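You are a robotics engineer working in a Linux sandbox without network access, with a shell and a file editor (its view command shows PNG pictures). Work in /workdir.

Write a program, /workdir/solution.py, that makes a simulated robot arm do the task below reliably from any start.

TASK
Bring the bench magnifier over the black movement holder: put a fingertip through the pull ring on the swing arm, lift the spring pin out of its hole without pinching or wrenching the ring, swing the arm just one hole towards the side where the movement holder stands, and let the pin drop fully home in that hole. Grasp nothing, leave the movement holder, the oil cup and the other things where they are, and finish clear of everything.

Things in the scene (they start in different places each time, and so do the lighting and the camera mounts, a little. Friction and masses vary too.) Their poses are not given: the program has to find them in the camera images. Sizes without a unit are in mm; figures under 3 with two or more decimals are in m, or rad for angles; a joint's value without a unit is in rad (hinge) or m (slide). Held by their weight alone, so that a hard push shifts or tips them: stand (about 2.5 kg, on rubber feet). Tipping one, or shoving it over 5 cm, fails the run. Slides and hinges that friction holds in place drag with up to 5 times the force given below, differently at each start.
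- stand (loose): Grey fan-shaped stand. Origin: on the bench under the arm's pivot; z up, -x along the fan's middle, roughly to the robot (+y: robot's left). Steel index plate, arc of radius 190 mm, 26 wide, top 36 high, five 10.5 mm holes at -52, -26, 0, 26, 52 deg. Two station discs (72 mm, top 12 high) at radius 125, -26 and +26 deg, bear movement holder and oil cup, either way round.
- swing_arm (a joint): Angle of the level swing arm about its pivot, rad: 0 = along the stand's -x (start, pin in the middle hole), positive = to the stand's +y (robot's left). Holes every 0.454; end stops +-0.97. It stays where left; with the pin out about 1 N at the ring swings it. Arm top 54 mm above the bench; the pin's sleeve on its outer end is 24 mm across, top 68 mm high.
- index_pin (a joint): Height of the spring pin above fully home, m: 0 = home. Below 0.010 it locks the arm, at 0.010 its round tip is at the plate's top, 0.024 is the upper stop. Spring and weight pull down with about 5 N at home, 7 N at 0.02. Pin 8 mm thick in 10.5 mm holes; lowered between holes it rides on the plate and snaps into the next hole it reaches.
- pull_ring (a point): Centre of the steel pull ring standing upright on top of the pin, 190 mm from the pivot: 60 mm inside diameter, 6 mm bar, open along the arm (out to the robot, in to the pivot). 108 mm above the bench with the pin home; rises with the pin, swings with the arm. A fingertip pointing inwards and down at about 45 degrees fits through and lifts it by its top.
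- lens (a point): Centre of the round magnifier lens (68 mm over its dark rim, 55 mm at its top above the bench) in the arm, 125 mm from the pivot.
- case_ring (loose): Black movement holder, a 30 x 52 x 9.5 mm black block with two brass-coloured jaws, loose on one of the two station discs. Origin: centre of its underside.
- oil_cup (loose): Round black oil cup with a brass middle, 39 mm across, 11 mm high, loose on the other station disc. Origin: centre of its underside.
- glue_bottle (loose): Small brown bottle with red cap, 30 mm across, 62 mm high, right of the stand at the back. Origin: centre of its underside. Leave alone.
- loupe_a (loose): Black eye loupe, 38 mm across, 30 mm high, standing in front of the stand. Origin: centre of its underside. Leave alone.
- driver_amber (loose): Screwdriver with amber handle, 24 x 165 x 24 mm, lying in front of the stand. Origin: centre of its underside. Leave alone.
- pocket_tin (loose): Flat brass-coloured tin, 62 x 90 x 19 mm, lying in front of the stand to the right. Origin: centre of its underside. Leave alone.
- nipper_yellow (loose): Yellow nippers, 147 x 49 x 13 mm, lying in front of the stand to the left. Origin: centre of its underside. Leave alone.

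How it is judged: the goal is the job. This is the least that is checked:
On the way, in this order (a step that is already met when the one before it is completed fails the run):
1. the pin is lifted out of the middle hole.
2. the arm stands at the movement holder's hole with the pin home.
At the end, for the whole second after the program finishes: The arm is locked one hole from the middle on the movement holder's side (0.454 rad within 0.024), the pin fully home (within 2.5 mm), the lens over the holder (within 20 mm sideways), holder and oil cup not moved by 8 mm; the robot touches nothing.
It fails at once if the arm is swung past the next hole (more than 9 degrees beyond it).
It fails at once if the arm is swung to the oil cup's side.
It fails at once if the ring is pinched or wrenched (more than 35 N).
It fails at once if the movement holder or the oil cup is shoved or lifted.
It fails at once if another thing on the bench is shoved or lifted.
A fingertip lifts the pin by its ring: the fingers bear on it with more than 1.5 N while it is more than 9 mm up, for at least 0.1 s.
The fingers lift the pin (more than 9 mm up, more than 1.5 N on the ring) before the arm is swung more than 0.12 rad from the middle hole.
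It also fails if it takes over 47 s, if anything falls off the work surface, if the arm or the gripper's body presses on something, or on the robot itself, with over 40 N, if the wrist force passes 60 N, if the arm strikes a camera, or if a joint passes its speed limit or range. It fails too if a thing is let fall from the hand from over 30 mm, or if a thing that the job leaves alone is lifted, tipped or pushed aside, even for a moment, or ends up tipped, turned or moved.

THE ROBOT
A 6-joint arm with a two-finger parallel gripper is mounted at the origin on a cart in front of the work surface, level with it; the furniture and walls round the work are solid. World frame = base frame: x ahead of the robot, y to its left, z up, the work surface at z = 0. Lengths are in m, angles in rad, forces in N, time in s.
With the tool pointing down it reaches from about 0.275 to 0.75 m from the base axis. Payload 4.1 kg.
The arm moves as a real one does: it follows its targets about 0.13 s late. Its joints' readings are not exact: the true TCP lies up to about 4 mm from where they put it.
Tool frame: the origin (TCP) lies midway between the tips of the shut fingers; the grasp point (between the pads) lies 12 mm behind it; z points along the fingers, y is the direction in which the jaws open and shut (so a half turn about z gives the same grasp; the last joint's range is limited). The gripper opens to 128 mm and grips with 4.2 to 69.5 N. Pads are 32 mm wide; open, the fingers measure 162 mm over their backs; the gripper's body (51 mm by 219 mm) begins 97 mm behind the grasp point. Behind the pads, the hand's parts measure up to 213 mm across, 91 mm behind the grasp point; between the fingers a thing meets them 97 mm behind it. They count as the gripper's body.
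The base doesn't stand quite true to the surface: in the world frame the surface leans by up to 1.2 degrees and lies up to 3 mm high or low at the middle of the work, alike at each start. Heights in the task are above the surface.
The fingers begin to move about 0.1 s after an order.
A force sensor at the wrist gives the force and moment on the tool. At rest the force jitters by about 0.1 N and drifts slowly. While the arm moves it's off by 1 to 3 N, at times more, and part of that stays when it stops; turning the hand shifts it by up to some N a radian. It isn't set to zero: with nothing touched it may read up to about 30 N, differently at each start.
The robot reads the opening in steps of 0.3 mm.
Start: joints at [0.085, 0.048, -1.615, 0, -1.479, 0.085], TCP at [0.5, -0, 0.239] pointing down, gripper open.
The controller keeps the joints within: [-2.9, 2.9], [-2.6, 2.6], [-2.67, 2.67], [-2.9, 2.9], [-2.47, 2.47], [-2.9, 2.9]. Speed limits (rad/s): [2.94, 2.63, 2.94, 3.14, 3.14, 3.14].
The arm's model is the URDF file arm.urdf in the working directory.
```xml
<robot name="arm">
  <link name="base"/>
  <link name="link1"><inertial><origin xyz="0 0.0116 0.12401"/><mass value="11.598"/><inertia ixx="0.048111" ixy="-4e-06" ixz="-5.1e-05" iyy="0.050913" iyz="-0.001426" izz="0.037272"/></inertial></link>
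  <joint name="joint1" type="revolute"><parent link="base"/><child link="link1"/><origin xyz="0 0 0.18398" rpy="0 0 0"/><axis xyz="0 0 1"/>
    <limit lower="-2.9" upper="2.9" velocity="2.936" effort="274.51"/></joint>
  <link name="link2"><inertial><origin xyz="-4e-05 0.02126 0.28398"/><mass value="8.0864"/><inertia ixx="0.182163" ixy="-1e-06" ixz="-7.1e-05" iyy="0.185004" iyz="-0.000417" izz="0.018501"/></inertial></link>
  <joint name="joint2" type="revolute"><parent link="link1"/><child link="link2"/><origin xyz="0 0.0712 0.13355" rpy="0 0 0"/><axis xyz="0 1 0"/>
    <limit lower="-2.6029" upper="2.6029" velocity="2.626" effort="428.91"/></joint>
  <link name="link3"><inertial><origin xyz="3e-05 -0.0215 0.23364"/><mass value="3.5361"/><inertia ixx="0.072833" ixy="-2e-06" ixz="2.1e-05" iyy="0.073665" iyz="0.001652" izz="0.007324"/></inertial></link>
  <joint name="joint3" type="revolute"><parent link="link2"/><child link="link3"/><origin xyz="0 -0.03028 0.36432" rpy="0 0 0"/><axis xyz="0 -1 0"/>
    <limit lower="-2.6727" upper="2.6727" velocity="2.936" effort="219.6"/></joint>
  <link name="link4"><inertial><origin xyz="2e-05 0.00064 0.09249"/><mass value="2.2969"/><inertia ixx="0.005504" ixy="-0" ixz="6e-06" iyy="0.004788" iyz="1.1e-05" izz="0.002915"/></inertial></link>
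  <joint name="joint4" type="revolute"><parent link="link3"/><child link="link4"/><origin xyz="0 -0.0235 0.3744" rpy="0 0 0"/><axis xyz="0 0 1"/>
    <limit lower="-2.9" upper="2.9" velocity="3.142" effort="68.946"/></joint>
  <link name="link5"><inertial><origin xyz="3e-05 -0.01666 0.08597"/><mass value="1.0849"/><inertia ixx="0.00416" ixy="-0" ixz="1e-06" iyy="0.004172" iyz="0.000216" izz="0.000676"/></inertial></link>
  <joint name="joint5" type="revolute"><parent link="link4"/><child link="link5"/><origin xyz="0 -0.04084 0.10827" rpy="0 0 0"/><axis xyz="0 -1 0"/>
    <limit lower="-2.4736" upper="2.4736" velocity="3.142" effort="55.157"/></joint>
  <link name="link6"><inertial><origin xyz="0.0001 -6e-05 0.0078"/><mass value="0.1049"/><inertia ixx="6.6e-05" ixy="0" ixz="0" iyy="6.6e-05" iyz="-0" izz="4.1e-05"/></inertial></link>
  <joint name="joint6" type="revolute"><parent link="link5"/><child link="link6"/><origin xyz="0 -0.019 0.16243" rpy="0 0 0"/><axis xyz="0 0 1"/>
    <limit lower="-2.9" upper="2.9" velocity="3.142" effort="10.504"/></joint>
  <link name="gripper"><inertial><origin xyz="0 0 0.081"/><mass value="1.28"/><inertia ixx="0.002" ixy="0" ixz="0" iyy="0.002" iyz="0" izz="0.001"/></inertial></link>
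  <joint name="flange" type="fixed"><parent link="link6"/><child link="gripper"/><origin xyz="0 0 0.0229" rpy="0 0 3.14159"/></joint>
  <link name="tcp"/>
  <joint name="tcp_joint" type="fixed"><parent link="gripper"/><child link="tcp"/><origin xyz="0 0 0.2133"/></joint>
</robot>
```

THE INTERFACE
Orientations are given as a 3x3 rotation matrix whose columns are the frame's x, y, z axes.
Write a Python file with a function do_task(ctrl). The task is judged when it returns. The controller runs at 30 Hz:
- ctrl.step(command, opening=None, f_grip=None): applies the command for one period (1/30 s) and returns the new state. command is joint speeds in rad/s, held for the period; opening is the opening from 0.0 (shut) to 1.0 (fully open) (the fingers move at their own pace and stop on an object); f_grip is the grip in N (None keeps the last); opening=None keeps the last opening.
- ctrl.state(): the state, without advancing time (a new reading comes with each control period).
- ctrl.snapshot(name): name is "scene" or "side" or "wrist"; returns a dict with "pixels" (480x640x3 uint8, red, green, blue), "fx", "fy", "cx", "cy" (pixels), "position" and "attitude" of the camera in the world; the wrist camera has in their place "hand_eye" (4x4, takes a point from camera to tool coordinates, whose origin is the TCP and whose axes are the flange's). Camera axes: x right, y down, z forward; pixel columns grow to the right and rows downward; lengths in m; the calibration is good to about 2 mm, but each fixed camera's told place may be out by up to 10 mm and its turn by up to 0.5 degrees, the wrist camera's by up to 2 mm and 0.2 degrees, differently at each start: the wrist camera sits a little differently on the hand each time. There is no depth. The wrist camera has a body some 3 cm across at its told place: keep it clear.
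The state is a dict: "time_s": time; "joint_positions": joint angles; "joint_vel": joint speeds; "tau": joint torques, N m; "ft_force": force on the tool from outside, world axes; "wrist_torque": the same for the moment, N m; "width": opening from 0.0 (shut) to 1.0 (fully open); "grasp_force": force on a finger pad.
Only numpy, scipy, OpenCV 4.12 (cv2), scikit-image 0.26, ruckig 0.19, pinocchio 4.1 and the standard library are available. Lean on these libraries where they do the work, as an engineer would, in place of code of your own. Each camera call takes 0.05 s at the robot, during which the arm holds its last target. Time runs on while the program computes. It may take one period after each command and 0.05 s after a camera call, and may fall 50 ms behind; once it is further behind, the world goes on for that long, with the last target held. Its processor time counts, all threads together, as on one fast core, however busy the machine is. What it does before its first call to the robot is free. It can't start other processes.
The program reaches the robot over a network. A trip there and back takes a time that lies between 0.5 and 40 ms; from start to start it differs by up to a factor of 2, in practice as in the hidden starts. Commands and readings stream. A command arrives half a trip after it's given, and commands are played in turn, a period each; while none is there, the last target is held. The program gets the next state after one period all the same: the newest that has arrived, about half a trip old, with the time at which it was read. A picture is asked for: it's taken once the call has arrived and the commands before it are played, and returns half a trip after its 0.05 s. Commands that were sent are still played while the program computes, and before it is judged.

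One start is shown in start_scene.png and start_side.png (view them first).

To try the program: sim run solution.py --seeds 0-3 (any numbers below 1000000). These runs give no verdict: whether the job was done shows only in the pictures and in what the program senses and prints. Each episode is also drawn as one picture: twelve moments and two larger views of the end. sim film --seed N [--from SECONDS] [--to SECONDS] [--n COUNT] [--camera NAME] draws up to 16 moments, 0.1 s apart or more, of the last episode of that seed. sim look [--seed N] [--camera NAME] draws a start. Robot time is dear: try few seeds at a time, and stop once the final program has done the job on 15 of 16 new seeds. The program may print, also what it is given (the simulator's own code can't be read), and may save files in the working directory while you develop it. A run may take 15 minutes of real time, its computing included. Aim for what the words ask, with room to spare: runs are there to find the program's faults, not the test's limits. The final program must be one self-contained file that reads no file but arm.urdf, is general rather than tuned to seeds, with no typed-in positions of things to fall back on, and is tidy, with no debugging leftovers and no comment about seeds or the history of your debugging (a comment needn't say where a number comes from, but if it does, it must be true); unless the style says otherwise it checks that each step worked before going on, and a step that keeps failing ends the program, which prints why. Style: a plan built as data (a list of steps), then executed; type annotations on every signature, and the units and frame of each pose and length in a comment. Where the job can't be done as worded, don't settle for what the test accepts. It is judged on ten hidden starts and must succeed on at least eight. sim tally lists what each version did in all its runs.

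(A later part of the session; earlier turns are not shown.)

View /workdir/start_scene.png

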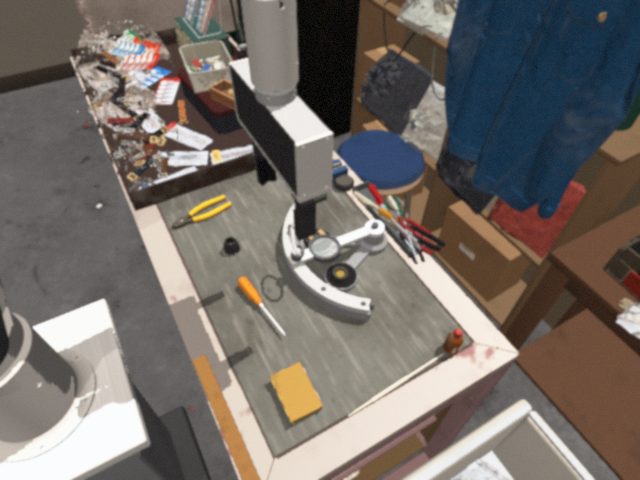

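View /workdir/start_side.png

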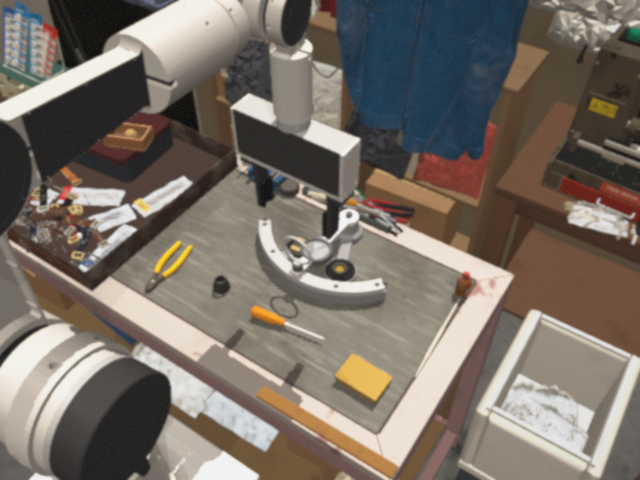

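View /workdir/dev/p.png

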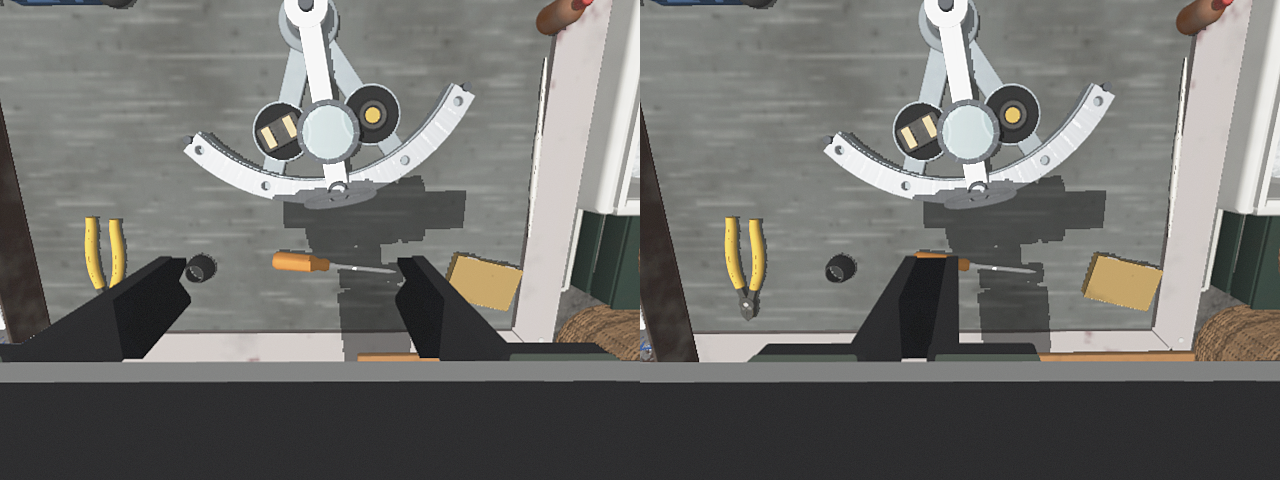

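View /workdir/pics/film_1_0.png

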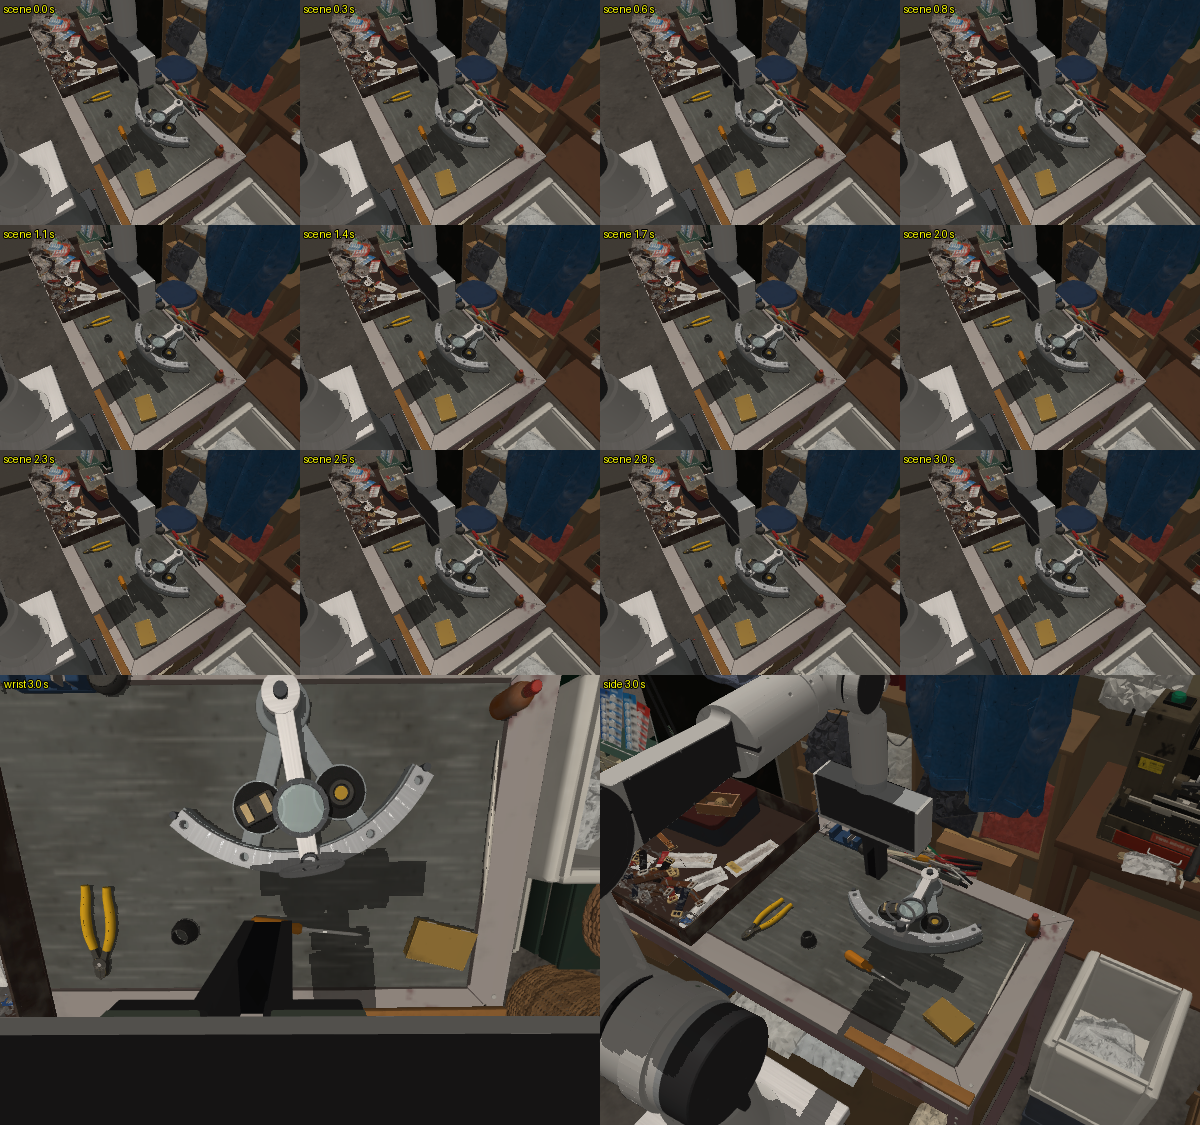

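```bash
cd /workdir; mkdir -p dev/looks; for s in $(seq 0 23); do p=$(sim look --seed $s --camera wrist | awk '{print $2}'); cp $p dev/looks/$s.png; done
python - <<'E'
import cv2,numpy as np,pickle,glob
ims=[cv2.imread(f"dev/looks/{s}.png")[:270,100:560] for s in range(24)]
cv2.imwrite("dev/m.png",np.vstack([np.hstack(ims[i*4:i*4+4]) for i in range(6)]))
o=pickle.load(open(glob.glob("dev/p_*.pkl")[0],"rb"))
a=o['wrist']['pixels'];b=o['closed']['pixels']
g=lambda x:(255*(x/255.)**.5).astype(np.uint8)
A=cv2.resize(g(a[240:380,370:530]),None,fx=4,fy=4,interpolation=cv2.INTER_CUBIC)
B=cv2.resize(g(b[240:380,190:350]),None,fx=4,fy=4,interpolation=cv2.INTER_CUBIC)
C=cv2.resize(a[0:220,170:490],None,fx=4,fy=4,interpolation=cv2.INTER_CUBIC)
cv2.imwrite("dev/z.png",np.vstack([np.hstack([A,B]),C])[:,:,::-1])
E
```

View /workdir/dev/m.png

View /workdir/dev/z.png

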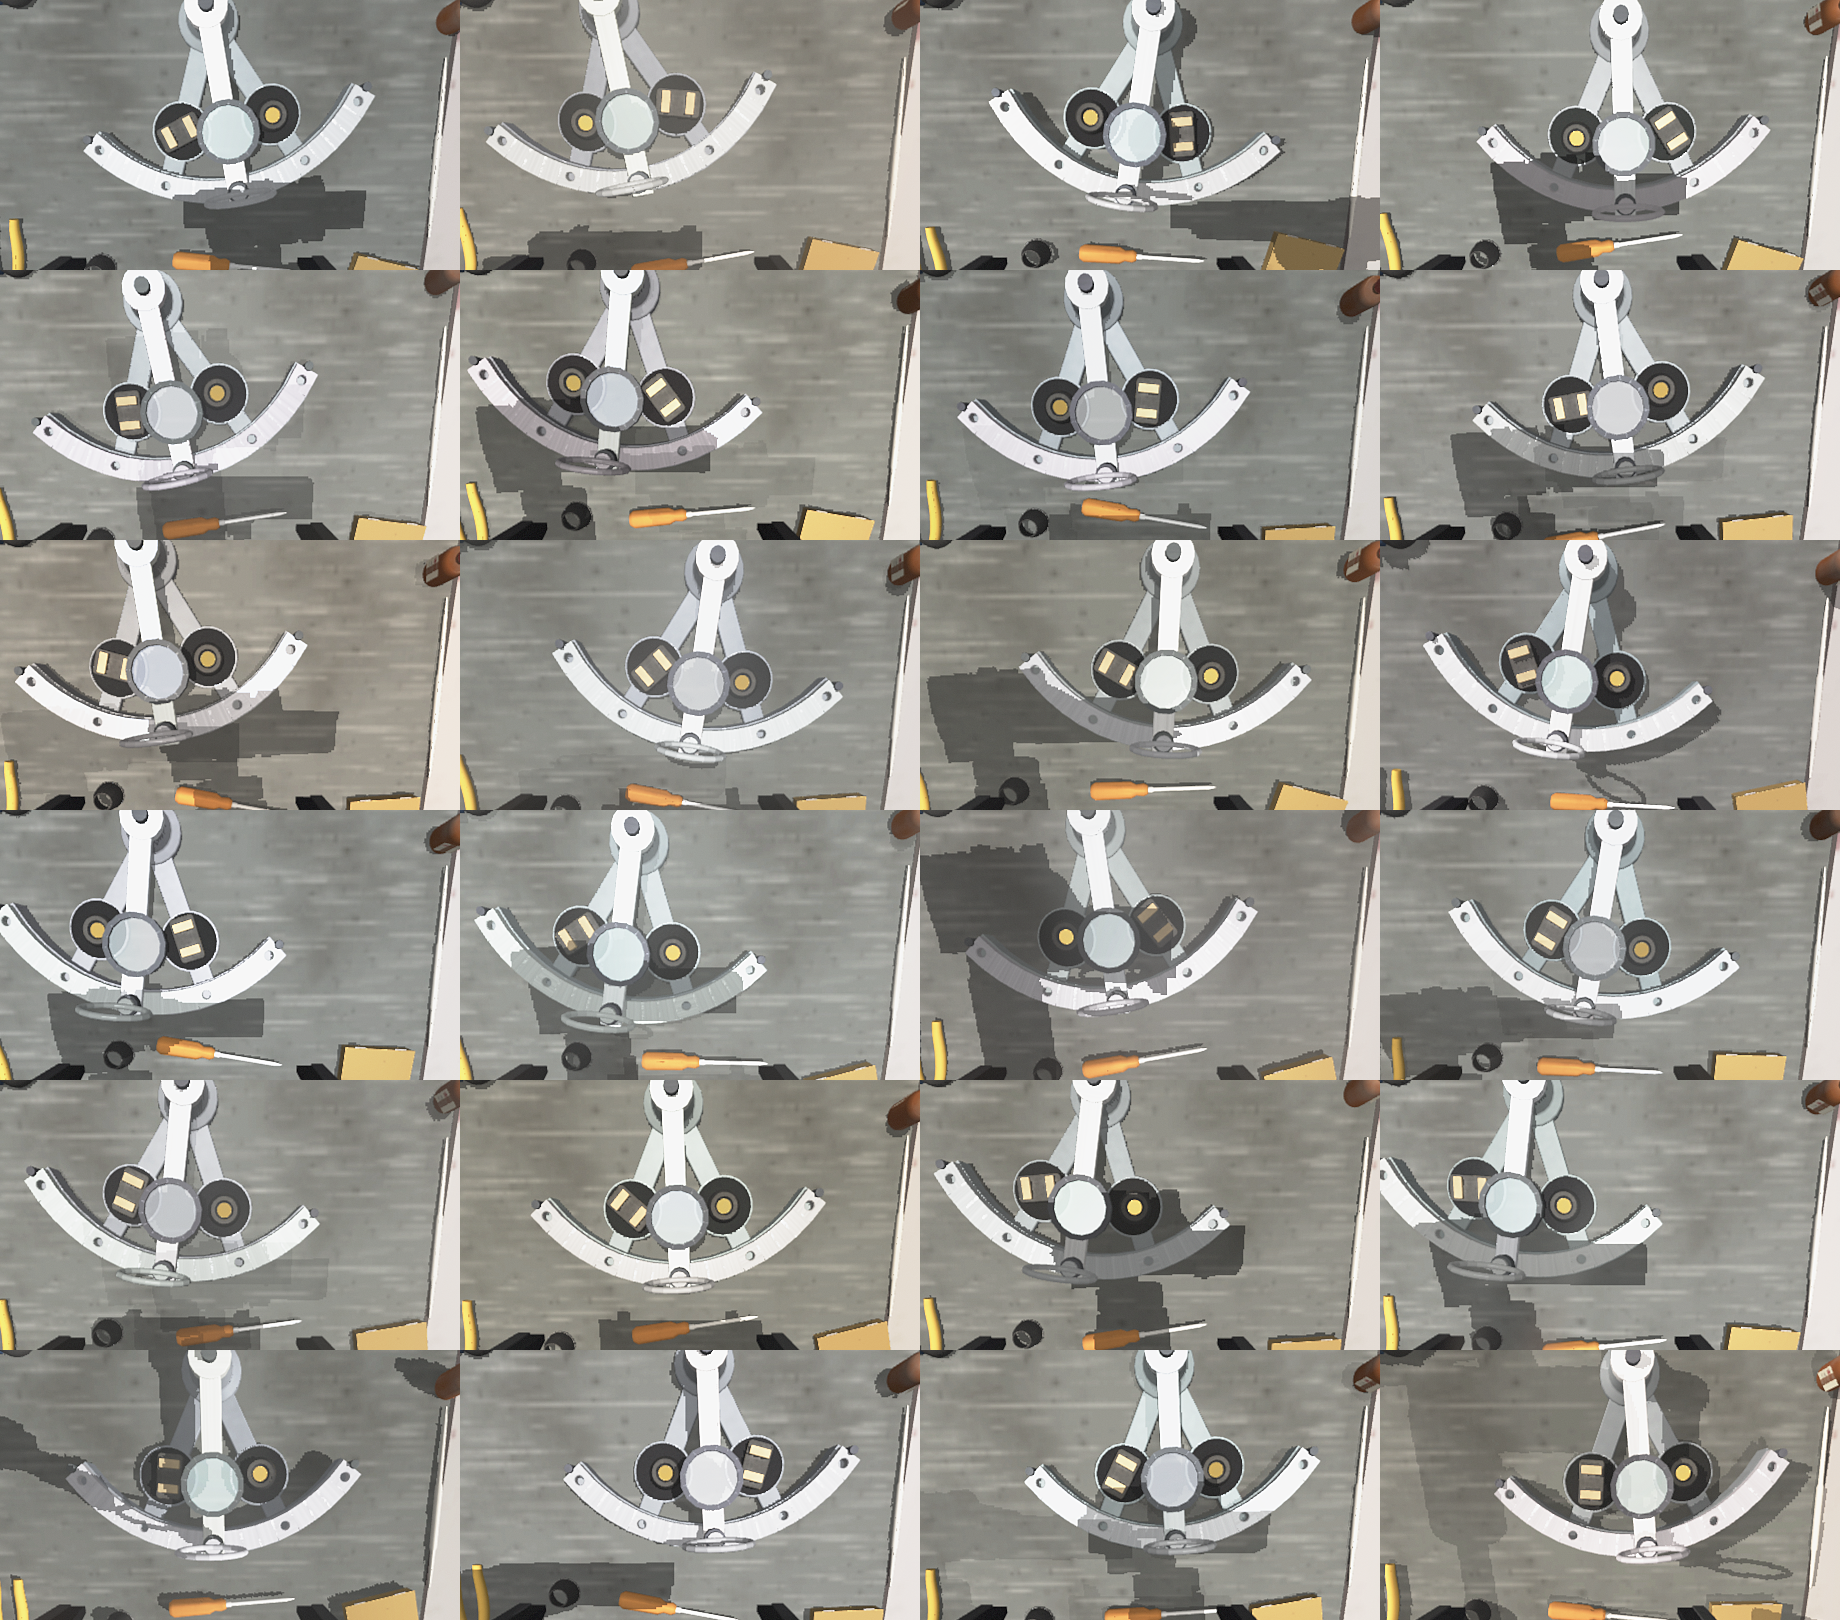

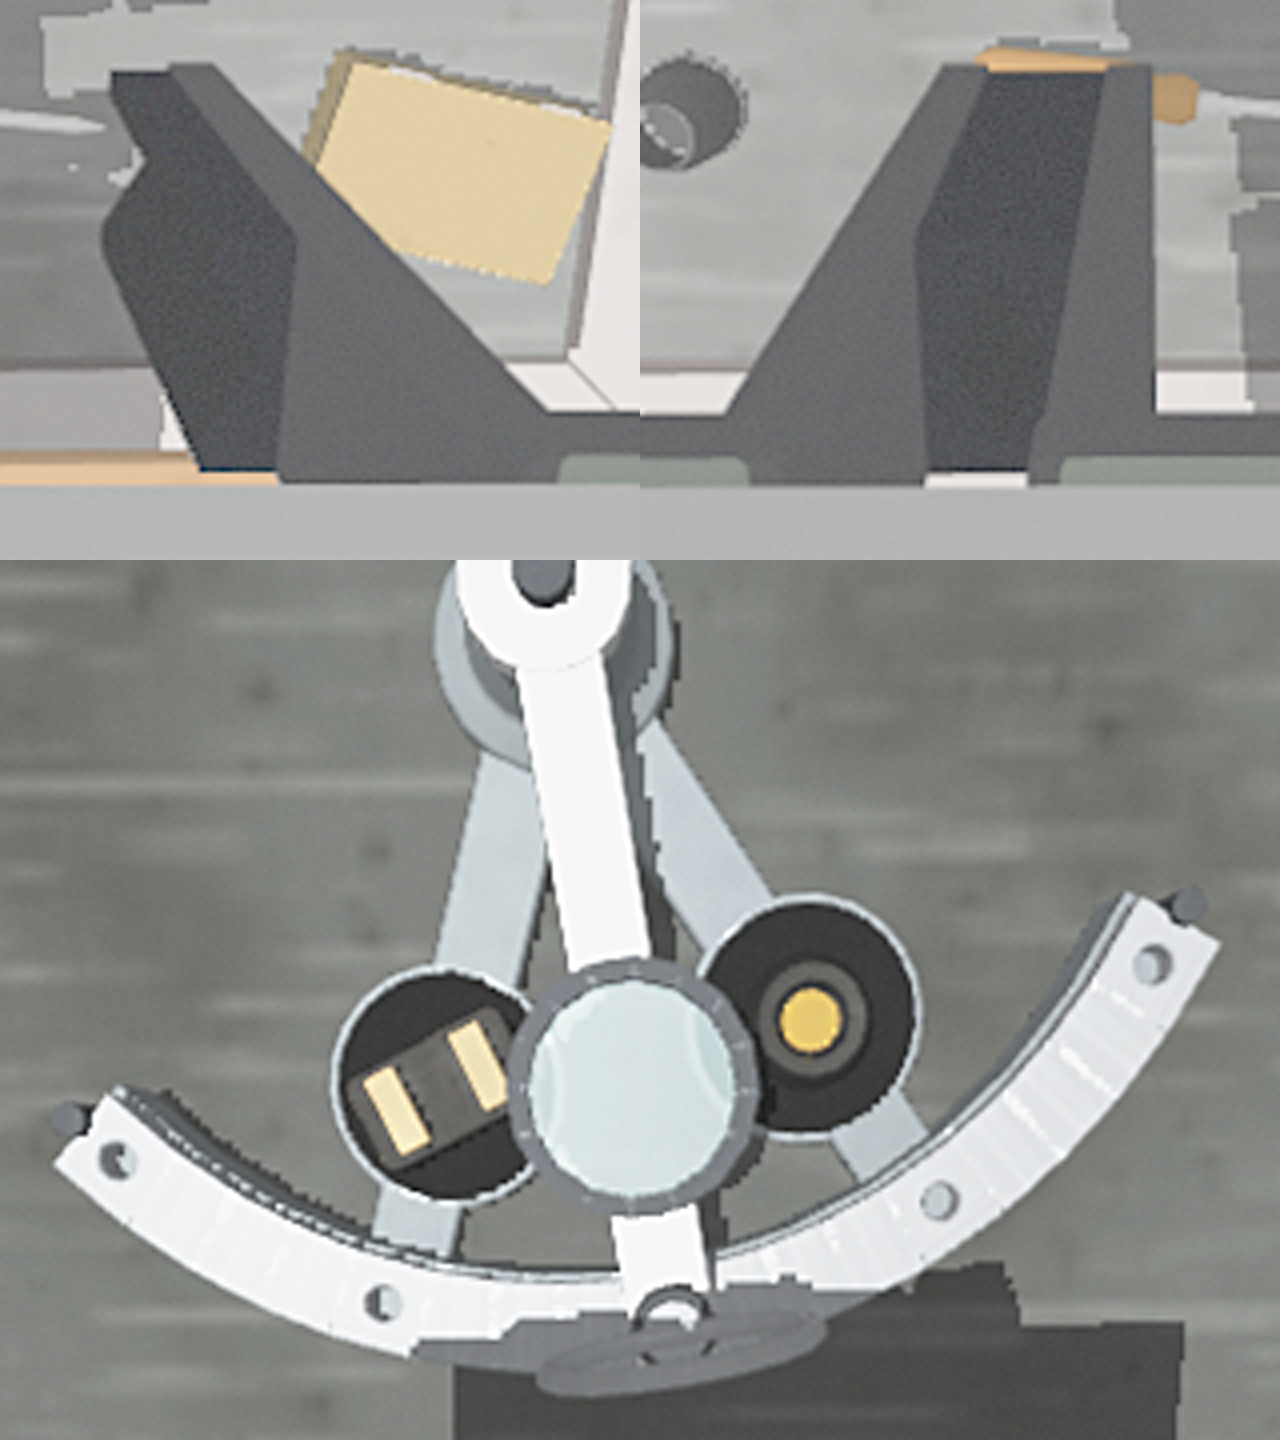

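```bash
cd /workdir; cat > dev/g.py <<'E'
import cv2,numpy as np,pickle,glob,pinocchio as pin
np.set_printoptions(precision=4,suppress=True)
o=pickle.load(open(glob.glob("dev/p_*.pkl")[0],"rb"));w=o['wrist'];H=w['hand_eye']
def ray(u,v): return H[:3,:3]@np.array([(u-w['cx'])/w['fx'],(v-w['cy'])/w['fy'],1])
def hit(u,v,ax,val,T=np.eye(4)):
    d=T[:3,:3]@ray(u,v);c=(T@H)[:3,3];return c+d*(val-c[ax])/d[ax]
for p in [(112,72),(112,95),(145,160),(102,235),(200,470)]:
    print(p,hit(370+p[0]/4-.5,240+p[1]/4-.5,1,.064)*1e3)
for p in [(112,72),(170,72),(170,64),(214,64)]:
    print('z0',p,hit(370+p[0]/4-.5,240+p[1]/4-.5,2,0)*1e3)
for p in [(944,64),(985,64),(1108,64),(1150,64)]:
    print('z0c',p,hit(190+(p[0]-640)/4-.5,240+p[1]/4-.5,2,0)*1e3)
m=pin.buildModelFromUrdf("arm.urdf");d=m.createData();f=m.getFrameId("tcp")
def fk(q): pin.framesForwardKinematics(m,d,q);return d.oMf[f].copy()
q0=o['s']['joint_positions'];T=fk(q0).homogeneous;print(T)
for p in [(118,1160),(383,1302),(938,1200),(1152,965)]:
    print(hit(170+p[0]/4-.5,(p[1]-560)/4-.5,2,.036,T))
print('lens',hit(170+632/4-.5,(1087-560)/4-.5,2,.055,T))
def ik(M,q):
    for i in range(200):
        e=pin.log6(fk(q).actInv(M)).vector
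        J=pin.computeFrameJacobian(m,d,q,f)
        s=np.linalg.solve(J.T@J+1e-5*np.eye(6),J.T@e);q=q+s*min(1,.2/max(abs(s).max(),1e-9))
    return q
for pitch in (45,52):
 for off in (-.07,0,.07):
  for px in (.71,.74):
   worst=0;w4=0;w5=9
   for py in (-.03,.02,.07):
    for yaw in (-11,0,11):
     for a in (-26,-13,0,13,26):
      t=np.radians(yaw+a);u=np.array([np.cos(t),np.sin(t),0]);p=np.radians(pitch)
      z=u*np.cos(p)-np.array([0,0,np.sin(p)]);y=np.array([u[1],-u[0],0]);R=np.c_[np.cross(y,z),y,z]
      q=ik(pin.SE3(R,np.array([px,py,.115])-.185*u-off*y),q0)
      worst=max(worst,-q[2]);w4=max(w4,abs(q[3]));w5=min(w5,abs(q[4]))
      if py==.02 and yaw==0 and a in(0,26) and px==.71: print('    ',a,q)
   print(pitch,off,px,worst,w4,w5)
E
python dev/g.py
```

```text
(112, 72) [14.6023 64.     -6.5325]
(112, 95) [11.3185 64.     -7.3828]
(145, 160) [  9.9985  64.     -28.898 ]
(102, 235) [-11.8604  64.      -5.9577]
(200, 470) [-13.66    64.     -61.9662]
z0 (112, 72) [12.368 65.464  0.   ]
z0 (170, 72) [12.3634 74.3174  0.    ]
z0 (170, 64) [13.6482 74.2348 -0.    ]
z0 (214, 64) [13.6447 80.9407  0.    ]
z0c (944, 64) [ 13.6952 -15.0518   0.    ]
z0c (985, 64) [13.6919 -8.8063  0.    ]
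z0c (1108, 64) [13.6821  9.9317  0.    ]
z0c (1150, 64) [13.6787 16.3305  0.    ]
[[ 1.      0.     -0.0015  0.4995]
 [ 0.     -1.     -0.     -0.    ]
 [-0.0015  0.     -1.      0.2378]
 [ 0.      0.      0.      1.    ]]
[0.5735 0.1244 0.036 ]
[0.5328 0.0502 0.036 ]
[ 0.5621 -0.1119  0.036 ]
[ 0.6258 -0.1675  0.036 ]
lens [ 0.5927 -0.0232  0.055 ]
     0 [-0.0319 -0.4969 -2.5799  0.0834 -0.2743 -0.1029]
     26 [-0.6144  0.0338 -2.0636  0.9532 -0.8634 -1.651 ]
45 -0.07 0.71 2.704316073311652 1.1160350459510762 0.24806400608770407
45 -0.07 0.74 2.632219523066896 1.1704839604303316 0.19094564235544878
     0 [ 0.2108 -0.5156 -2.6715 -0.6191 -0.2578  0.7535]
     26 [-0.516  -0.142  -2.2308  0.9508 -0.7989 -1.5746]
45 0 0.71 2.6809201877174287 1.1597057281494385 0.24702784566714883
45 0 0.74 2.609257548944145 1.2036805586695571 0.19020001314847357
     0 [ 0.4099 -0.4476 -2.662  -1.0114 -0.3389  1.2828]
     26 [-0.3706 -0.3365 -2.3869  0.9073 -0.7193 -1.4189]
45 0.07 0.71 2.6778888732418156 1.181757231515982 0.24921857888349927
45 0.07 0.74 2.6059604504971277 1.2214096493163307 0.19138809704540458
     0 [-0.0272 -0.4188 -2.4608  0.0396 -0.4368 -0.0573]
     26 [-0.5169  0.0241 -2.0113  0.747  -0.8448 -1.4069]
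52 -0.07 0.71 2.552148583690401 0.8577901747952216 0.42435029817665
52 -0.07 0.74 2.477329034550405 0.8696300044996093 0.38764751188881713
     0 [ 0.2125 -0.4334 -2.5136 -0.318  -0.4283  0.4594]
     26 [-0.4057 -0.1429 -2.1719  0.7226 -0.7826 -1.2994]
52 0 0.71 2.521512937989367 0.8699993849853188 0.4240041723447973
52 0 0.74 2.444645144219448 0.8766615724332769 0.38723137128094803
     0 [ 0.4211 -0.3813 -2.5087 -0.5946 -0.466   0.8828]
     26 [-0.2501 -0.3181 -2.3193  0.6535 -0.7147 -1.114 ]
52 0.07 0.71 2.5182596431905644 0.8767182745101602 0.42482471279258815
52 0.07 0.74 2.4410086660937322 0.8778241728050897 0.38797634624230204
```

```bash
cd /workdir; cat > solution.py <<'E'
"""Index the bench magnifier one hole towards the movement holder, with one fingertip.

Units are m, rad, N and s throughout. Poses are 4x4 matrices. Frames:
  world  the robot's base: x ahead, y left, z up.
  tool   origin at the TCP, z along the fingers, y along the jaws' travel.
  stand  origin on the bench under the pivot, z up, -x along the fan's middle.
  arm    the stand frame turned with the swing arm: the pin is on its -x axis.
"""
from __future__ import annotations

from dataclasses import dataclass, field, replace
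from typing import Any, Callable, Iterator, NamedTuple

import cv2
import numpy as np
import pinocchio as pin
from ruckig import InputParameter, Ruckig, Trajectory
from scipy.ndimage import map_coordinates
from scipy.optimize import least_squares
from scipy.spatial.transform import Rotation
from skimage.feature import peak_local_max

cv2.setNumThreads(1)
Array = np.ndarray

# The stand (m, stand or arm frame; angles in rad).
HOLE_PITCH = 0.454
PIN_RADIUS = 0.190          # pivot to pin, ring and holes
LENS_RADIUS = 0.125         # pivot to lens and stations
PLATE_TOP, PLATE_HALF_WIDTH, HOLE_R = 0.036, 0.013, 0.00525
STATION_TOP, STATION_MAT_R = 0.012, 0.034
BRASS_TOP = 0.022           # top of the holder and of the oil cup
ARM_TOP, ARM_HALF_WIDTH = 0.054, 0.011
LENS_TOP, LENS_GLASS_R, LENS_RIM_R = 0.055, 0.028, 0.034
RING_HEIGHT, RING_R, RING_BAR_R = 0.108, 0.033, 0.003   # centre with the pin home; bar's centre line

# The hand, fully open (m, tool frame).
FINGER_INNER, FINGER_OUTER, FINGER_HALF_WIDTH = 0.064, 0.081, 0.016
FINGERTIP = np.array([0.0137, 0.0725, 0.0])   # middle of the hooking finger's leading tip edge
FINGER_PITCH = np.radians(52)                 # below level; 45 deg would fold the elbow to its limit


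class StepFailed(Exception):
    """A step's check did not pass."""


# ---------------------------------------------------------------- geometry

def pose(rotation: Array, position: Array) -> Array:
    """4x4 pose from a 3x3 rotation and a position (m)."""
    return pin.SE3(np.asarray(rotation, float), np.asarray(position, float)).homogeneous


def apply(frame: Array, points: Array) -> Array:
    """Points (m) given in a frame, expressed in that frame's parent."""
    return points @ frame[:3, :3].T + frame[:3, 3]


def arm_frame(angle: float) -> Array:
    """Pose of the arm frame in the stand frame; a positive angle (rad) is to the stand's +y."""
    return pose(pin.rpy.rpyToMatrix(0.0, 0.0, -angle), np.zeros(3))


def on_fan(radius: float, angle: float, height: float) -> Array:
    """Point (m, stand frame) at a radius from the pivot and an arm angle (rad)."""
    return np.array([-radius * np.cos(angle), radius * np.sin(angle), height])


def circle(centre: Array, radius: float, count: int) -> Array:
    """Points (m) on a level circle, in the frame of its centre."""
    turn = np.linspace(0, 2 * np.pi, count, endpoint=False)
    return centre + radius * np.c_[np.cos(turn), np.sin(turn), 0 * turn]


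def box(low: tuple[float, float, float], high: tuple[float, float, float]) -> Array:
    """The eight corners (m) of a box."""
    return np.array(np.meshgrid(*zip(low, high))).reshape(3, -1).T


def ring_line(lift: float, count: int = 48) -> Array:
    """Centre line of the pull ring's bar (m, arm frame) with the pin raised by lift (m)."""
    flat = circle(np.zeros(3), RING_R, count)
    return flat[:, [2, 0, 1]] + on_fan(PIN_RADIUS, 0.0, RING_HEIGHT + lift)


# ---------------------------------------------------------------- vision

class Edges(NamedTuple):
    """Level brightness edges of the model (m; arm frame where on_arm, else stand frame)."""
    points: Array
    tangents: Array   # unit; seen from above, the bright side is on their left
    on_arm: Array


@dataclass(frozen=True)
class Sighting:
    """Where one picture puts the stand."""
    stand: Array            # stand frame in the world (m)
    angle: float            # swing arm angle (rad)
    support: float = 0.0    # share of the visible model edges found in the picture


def model_edges() -> Edges:
    """The outlines of the plate, holes, station mats, lens and arm."""
    parts: list[tuple[Array, Array, Array]] = []

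    def add(points: Array, to_bright: Array, on_arm: bool) -> None:
        tangents = np.cross(to_bright, [0.0, 0.0, 1.0]) * np.ones_like(points)
        tangents /= np.linalg.norm(tangents, axis=1, keepdims=True)
        parts.append((points, tangents, np.full(len(points), on_arm)))

    for side in (-1, 1):
        arc = np.array([on_fan(PIN_RADIUS + PLATE_HALF_WIDTH, side * a, PLATE_TOP)
                        for a in np.linspace(0.03, 0.92, 36)])
        add(arc, -arc, False)
        centre = on_fan(LENS_RADIUS, side * HOLE_PITCH, STATION_TOP)
        mat = circle(centre, STATION_MAT_R, 40)
        add(mat, mat - centre, False)
        bar = np.array([on_fan(r, 0.0, ARM_TOP) for r in np.r_[0.03:0.086:12j, 0.162:0.174:4j]])
        add(bar + [0.0, side * ARM_HALF_WIDTH, 0.0], np.array([0.0, -side, 0.0]), True)
    for index in (-2, -1, 0, 1, 2):
        centre = on_fan(PIN_RADIUS, index * HOLE_PITCH, PLATE_TOP)
        hole = circle(centre, HOLE_R, 12)
        add(hole, hole - centre, False)
    centre = on_fan(LENS_RADIUS, 0.0, LENS_TOP)
    glass = circle(centre, LENS_GLASS_R, 48)
    add(glass, centre - glass, True)
    return Edges(*(np.concatenate(column) for column in zip(*parts)))


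EDGES = model_edges()
HAND_BOXES = [box((-FINGER_HALF_WIDTH, side * FINGER_INNER, -0.10),
                  (FINGER_HALF_WIDTH, side * FINGER_OUTER, 0.0)) for side in (-1, 1)]
HAND_BOXES.append(box((-0.026, -0.11, -0.14), (0.026, 0.11, -0.095)))   # m, tool frame


class View:
    """A wrist picture and the pose it was taken from."""

    def __init__(self, shot: dict[str, Any], tool: Array) -> None:
        self.rgb = shot["pixels"]
        self.tool = tool                          # tool frame in the world (m)
        self.camera = tool @ shot["hand_eye"]     # camera frame in the world (m)
        self.to_camera = np.linalg.inv(self.camera)
        self.focal = np.array([shot["fx"], shot["fy"]])     # pixels
        self.centre = np.array([shot["cx"], shot["cy"]])    # pixels
        grey = cv2.cvtColor(self.rgb, cv2.COLOR_RGB2GRAY).astype(np.float32)
        self.grey = cv2.GaussianBlur(grey, (0, 0), 0.6)

    def project(self, points: Array) -> Array:
        """Pixels (column, row) of points (m, world)."""
        local = apply(self.to_camera, points)
        return local[..., :2] / local[..., 2:] * self.focal + self.centre

    def back_project(self, pixels: Array, height: float) -> Array:
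        """Points (m, world) where the pixels' rays meet the level plane at a height (m)."""
        rays = np.c_[(pixels - self.centre) / self.focal, np.ones(len(pixels))] @ self.camera[:3, :3].T
        eye = self.camera[:3, 3]
        return eye + rays * (height - eye[2]) / rays[:, 2:]

    def sample(self, pixels: Array) -> Array:
        """Brightness at sub-pixel positions."""
        return map_coordinates(self.grey, [pixels[..., 1], pixels[..., 0]], order=1, mode="nearest")

    def contrast(self, pixels: Array, across: Array) -> Array:
        """Relative brightness step from pixels - across to pixels + across; shadows scale out."""
        bright, dark = self.sample(pixels + across), self.sample(pixels - across)
        return (bright - dark) / (bright + dark + 30.0)

    def uncovered(self, pixels: Array, solids: list[Array]) -> Array:
        """Which pixels are in the picture and not behind the hand or convex solids (m, world)."""
        mask = np.zeros(self.grey.shape, np.uint8)
        mask[4:-4, 4:-4] = 1
        for solid in solids + [apply(self.tool, corners) for corners in HAND_BOXES]:
            hull = cv2.convexHull(np.round(self.project(solid)).astype(np.int32))
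            cv2.fillConvexPoly(mask, hull, 0)
            cv2.polylines(mask, [hull], True, 0, 5)
        column, row = np.clip(np.round(pixels).astype(int), 0, np.array(mask.shape[::-1]) - 1).T
        return mask[row, column] > 0


def place(points: Array, on_arm: Array, seen: Sighting) -> Array:
    """Model points (m; arm frame where on_arm, else stand frame) in the world."""
    return apply(seen.stand, np.where(on_arm[:, None], apply(arm_frame(seen.angle), points), points))


def project_edges(view: View, seen: Sighting) -> tuple[Array, Array]:
    """Pixels of the model's edges, and unit image normals towards their bright side."""
    pixels = view.project(place(EDGES.points, EDGES.on_arm, seen))
    along = view.project(place(EDGES.points + 1e-4 * EDGES.tangents, EDGES.on_arm, seen)) - pixels
    return pixels, along[:, ::-1] * [1, -1] / np.linalg.norm(along, axis=1, keepdims=True)


def arm_solids(seen: Sighting) -> list[Array]:
    """Convex hulls (m, world) of the swing arm's lens and bar, which hide the stand below."""
    lens = np.vstack([circle(on_fan(LENS_RADIUS, 0.0, z), LENS_RIM_R, 24) for z in (0.044, LENS_TOP)])
    bar = box((-PIN_RADIUS - 0.012, -0.012, 0.040), (0.0, 0.012, 0.068))
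    return [apply(seen.stand @ arm_frame(seen.angle), solid) for solid in (lens, bar)]


def fit_stand(view: View, guess: Sighting, reaches: tuple[float, ...] = (8, 4, 2.5, 2)) -> Sighting:
    """Refine a sighting by pulling the model's edges on to the picture's, within reaches (pixels)."""
    def shifted(x: Array) -> Sighting:
        step = pose(Rotation.from_rotvec(x[3:6]).as_matrix(), x[:3])
        return Sighting(guess.stand @ step, guess.angle + x[6])

    spread = np.array([0.05, 0.05, 0.004, 0.01, 0.01, 0.2, 0.2])   # prior on x: m, then rad
    x = np.zeros(7)
    for reach in reaches:
        seen = shifted(x)
        pixels, normals = project_edges(view, seen)
        visible = np.where(EDGES.on_arm, view.uncovered(pixels, []),
                           view.uncovered(pixels, arm_solids(seen)))
        offsets = np.arange(-reach, reach + 0.1, 0.25)
        probes = pixels[:, None] + offsets[:, None] * normals[:, None]
        half = 0.75 * normals[:, None]
        best = (view.sample(probes + half) - view.sample(probes - half)).argmax(axis=1)
        found = pixels + offsets[best, None] * normals
        good = visible & (view.contrast(found, normals) > 0.04) & (np.abs(offsets[best]) < reach)

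        def residuals(trial: Array) -> Array:
            model = view.project(place(EDGES.points[good], EDGES.on_arm[good], shifted(trial)))
            return np.r_[np.sum((model - found[good]) * normals[good], axis=1), trial / spread]

        result = least_squares(residuals, x, x_scale=spread, loss="cauchy", f_scale=reach / 4, max_nfev=8)
        x = result.x
    support = np.sum(np.abs(result.fun[:-len(x)]) < 1.0) / max(visible.sum(), 100)
    return replace(shifted(x), support=float(support))


def find_stand(view: View) -> Sighting:
    """Search the whole picture for the stand with its arm in the middle hole."""
    cell = 0.002   # m per pixel of a plan view at the height of the lens
    grid = np.mgrid[-0.25:0.25:cell, -0.35:0.35:cell].transpose(1, 2, 0) + view.camera[:2, 3]
    grid = np.dstack([grid, np.full(grid.shape[:2], LENS_TOP)])
    plan = np.log(view.sample(view.project(grid)) + 15.0)
    radius = cell * np.hypot(*np.mgrid[-17:18, -17:18])
    glass = (radius < LENS_GLASS_R) & (radius > 2 * LENS_GLASS_R - LENS_RIM_R)
    rim = (radius >= LENS_GLASS_R) & (radius < LENS_RIM_R)
    response = cv2.filter2D(plan, -1, glass / glass.sum() - rim / rim.sum())

    def score(seen: Sighting) -> float:
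        pixels, normals = project_edges(view, seen)
        return float(np.clip(view.contrast(pixels, 2 * normals), -0.15, 0.15).mean())

    fits = []
    for row, column in peak_local_max(response, min_distance=10, num_peaks=3):
        turns = [pin.rpy.rpyToMatrix(0.0, 0.0, yaw) for yaw in np.radians(np.arange(-50, 51, 2))]
        guesses = [Sighting(pose(turn, grid[row, column] - turn @ on_fan(LENS_RADIUS, 0.0, LENS_TOP)), 0.0)
                   for turn in turns]
        fits.append(fit_stand(view, max(guesses, key=score)))
    return max(fits, key=lambda fit: fit.support)


def brass_radius(view: View, seen: Sighting, side: int) -> float:
    """Median distance (m) of the brass on a station from its centre; nan if there is none."""
    offsets = np.mgrid[-0.03:0.03:0.001, -0.03:0.03:0.001, 0:1].reshape(3, -1).T
    radius = np.linalg.norm(offsets, axis=1)
    pixels = view.project(apply(seen.stand, on_fan(LENS_RADIUS, side * HOLE_PITCH, BRASS_TOP) + offsets))
    keep = (radius < 0.028) & view.uncovered(pixels, arm_solids(seen))
    column, row = np.round(pixels[keep]).astype(int).T
    red, _, blue = view.rgb[row, column].astype(float).T
    brass = (red > 80) & (red - blue > 0.18 * red) & (red - blue > 25)
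    return float(np.median(radius[keep][brass])) if brass.sum() > 40 else float("nan")
E
cat > dev/t1.py <<'E'
import sys; sys.path.insert(0,'.')
from solution import *
import pickle,glob,time
np.set_printoptions(precision=4,suppress=True)
def draw(v,s,sc=2):
    im=cv2.resize(v.rgb[:,:,::-1],None,fx=sc,fy=sc,interpolation=cv2.INTER_CUBIC)
    p,n=project_edges(v,s); vis=np.where(EDGES.on_arm,v.uncovered(p,[]),v.uncovered(p,arm_solids(s)))
    for a,k in zip(p,vis): cv2.circle(im,tuple(np.round((a+.5)*sc-.5).astype(int)),1,(0,0,255) if k else (255,0,0),-1)
    return im
if __name__=="__main__":
  o=pickle.load(open(glob.glob("dev/p_*.pkl")[0],"rb"))
  m=pin.buildModelFromUrdf("arm.urdf");d=m.createData();pin.framesForwardKinematics(m,d,o['s']['joint_positions']);T=d.oMf[m.getFrameId("tcp")].homogeneous
  ims=[]
  for s in range(24):
    sh=dict(o['wrist']);sh['pixels']=cv2.imread(f"dev/looks/{s}.png")[:,:,::-1].copy()
    t=time.time();v=View(sh,T);f=find_stand(v)
    print(s,f.stand[:3,3],np.degrees(pin.rpy.matrixToRpy(f.stand[:3,:3])).round(1),round(f.angle,4),round(f.support,2),[round(brass_radius(v,f,k),4) for k in(1,-1)],round(time.time()-t,2))
    ims.append(draw(v,f)[:480,200:1000])
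  cv2.imwrite("dev/m.png",np.vstack([np.hstack([ims[a],ims[b]]) for a,b in((0,3),(14,20),(18,13))]))
E
python dev/t1.py
```

View /workdir/dev/m.png

```text
0 [ 0.713  -0.0013 -0.0078] [ 0.2  1.9 10.2] -0.0006 0.83 [0.0156, 0.0063] 0.11
1 [ 0.7244  0.0649 -0.0071] [-0.2  1.4 10.6] -0.003 0.88 [0.0064, 0.0161] 0.1
2 [ 0.7104 -0.0284 -0.0083] [-0.4  1.8 -9.3] -0.0044 0.85 [0.0064, 0.0161] 0.1
3 [ 0.7019 -0.0365 -0.0079] [-0.  2.  2.] 0.0021 0.83 [0.0064, 0.0185] 0.1
4 [ 0.7016  0.062  -0.0098] [-0.4  1.9 10.8] -0.0068 0.79 [0.0161, 0.0063] 0.1
5 [ 0.7167  0.0425 -0.0088] [-0.5  1.6 -8. ] -0.0045 0.87 [0.0063, 0.0173] 0.1
6 [ 0.703   0.0383 -0.007 ] [-0.2  1.8  4.7] -0.0048 0.85 [0.0064, 0.0158] 0.11
7 [ 0.4801 -0.3449  0.0142] [  0.    1.8 -30.5] 0.1035 0.18 [0.0165, nan] 0.1
8 [ 0.7146  0.0683 -0.0075] [-0.2  1.7  6.7] -0.0043 0.84 [0.0172, 0.0064] 0.1
9 [ 0.7016 -0.0528 -0.0076] [-0.2  1.7 -8.2] 0.0019 0.88 [0.0155, 0.0063] 0.1
10 [ 0.7045 -0.0488 -0.009 ] [ 0.   1.9 -2.5] 0.0049 0.83 [0.0158, 0.0064] 0.1
11 [ 0.7027 -0.0007 -0.0089] [ -0.9   1.9 -10.6] -0.0081 0.86 [0.0164, 0.0064] 0.1
12 [ 0.7115  0.0633 -0.0063] [-0.4  1.6 -7.2] -0.0046 0.78 [0.0058, 0.016] 0.1
13 [ 0.7006  0.0325 -0.0073] [-0.2  1.7 -9.6] -0.0032 0.82 [0.0162, 0.0064] 0.1
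14 [ 0.7156  0.0356 -0.0072] [-0.2  1.6  7.5] -0.0026 0.84 [0.0064, 0.016] 0.1
15 [ 0.4431 -0.1733  0.0003] [ 5.1 -3.4 49.3] -0.0215 0.19 [nan, nan] 0.11
16 [ 0.7154  0.0221 -0.0077] [-0.4  1.8 -8.1] -0.004 0.85 [0.0161, 0.0064] 0.1
17 [ 0.7095 -0.0068 -0.0073] [-0.1  1.8  2.2] -0.0002 0.81 [0.0158, 0.0064] 0.1
18 [ 0.7182  0.0304 -0.006 ] [-0.4  1.5 -9.5] -0.0051 0.81 [0.017, 0.0064] 0.1
19 [ 0.7209  0.0606 -0.0069] [ -0.4   1.3 -10. ] -0.0033 0.85 [0.0179, 0.0064] 0.1
20 [ 0.7122 -0.005  -0.0076] [0.2 1.9 0.8] 0.0031 0.83 [0.0158, 0.0064] 0.1
21 [ 0.7194 -0.0421 -0.0072] [-0.   1.6  3.5] 0.0071 0.81 [0.0064, 0.0165] 0.1
22 [ 0.7175 -0.042  -0.0084] [-0.   1.5  3.8] 0.0042 0.84 [0.0175, 0.0064] 0.1
23 [ 0.7093 -0.0481 -0.0063] [-0.4  1.9  5.7] 0.0001 0.82 [0.0161, 0.0064] 0.1
```

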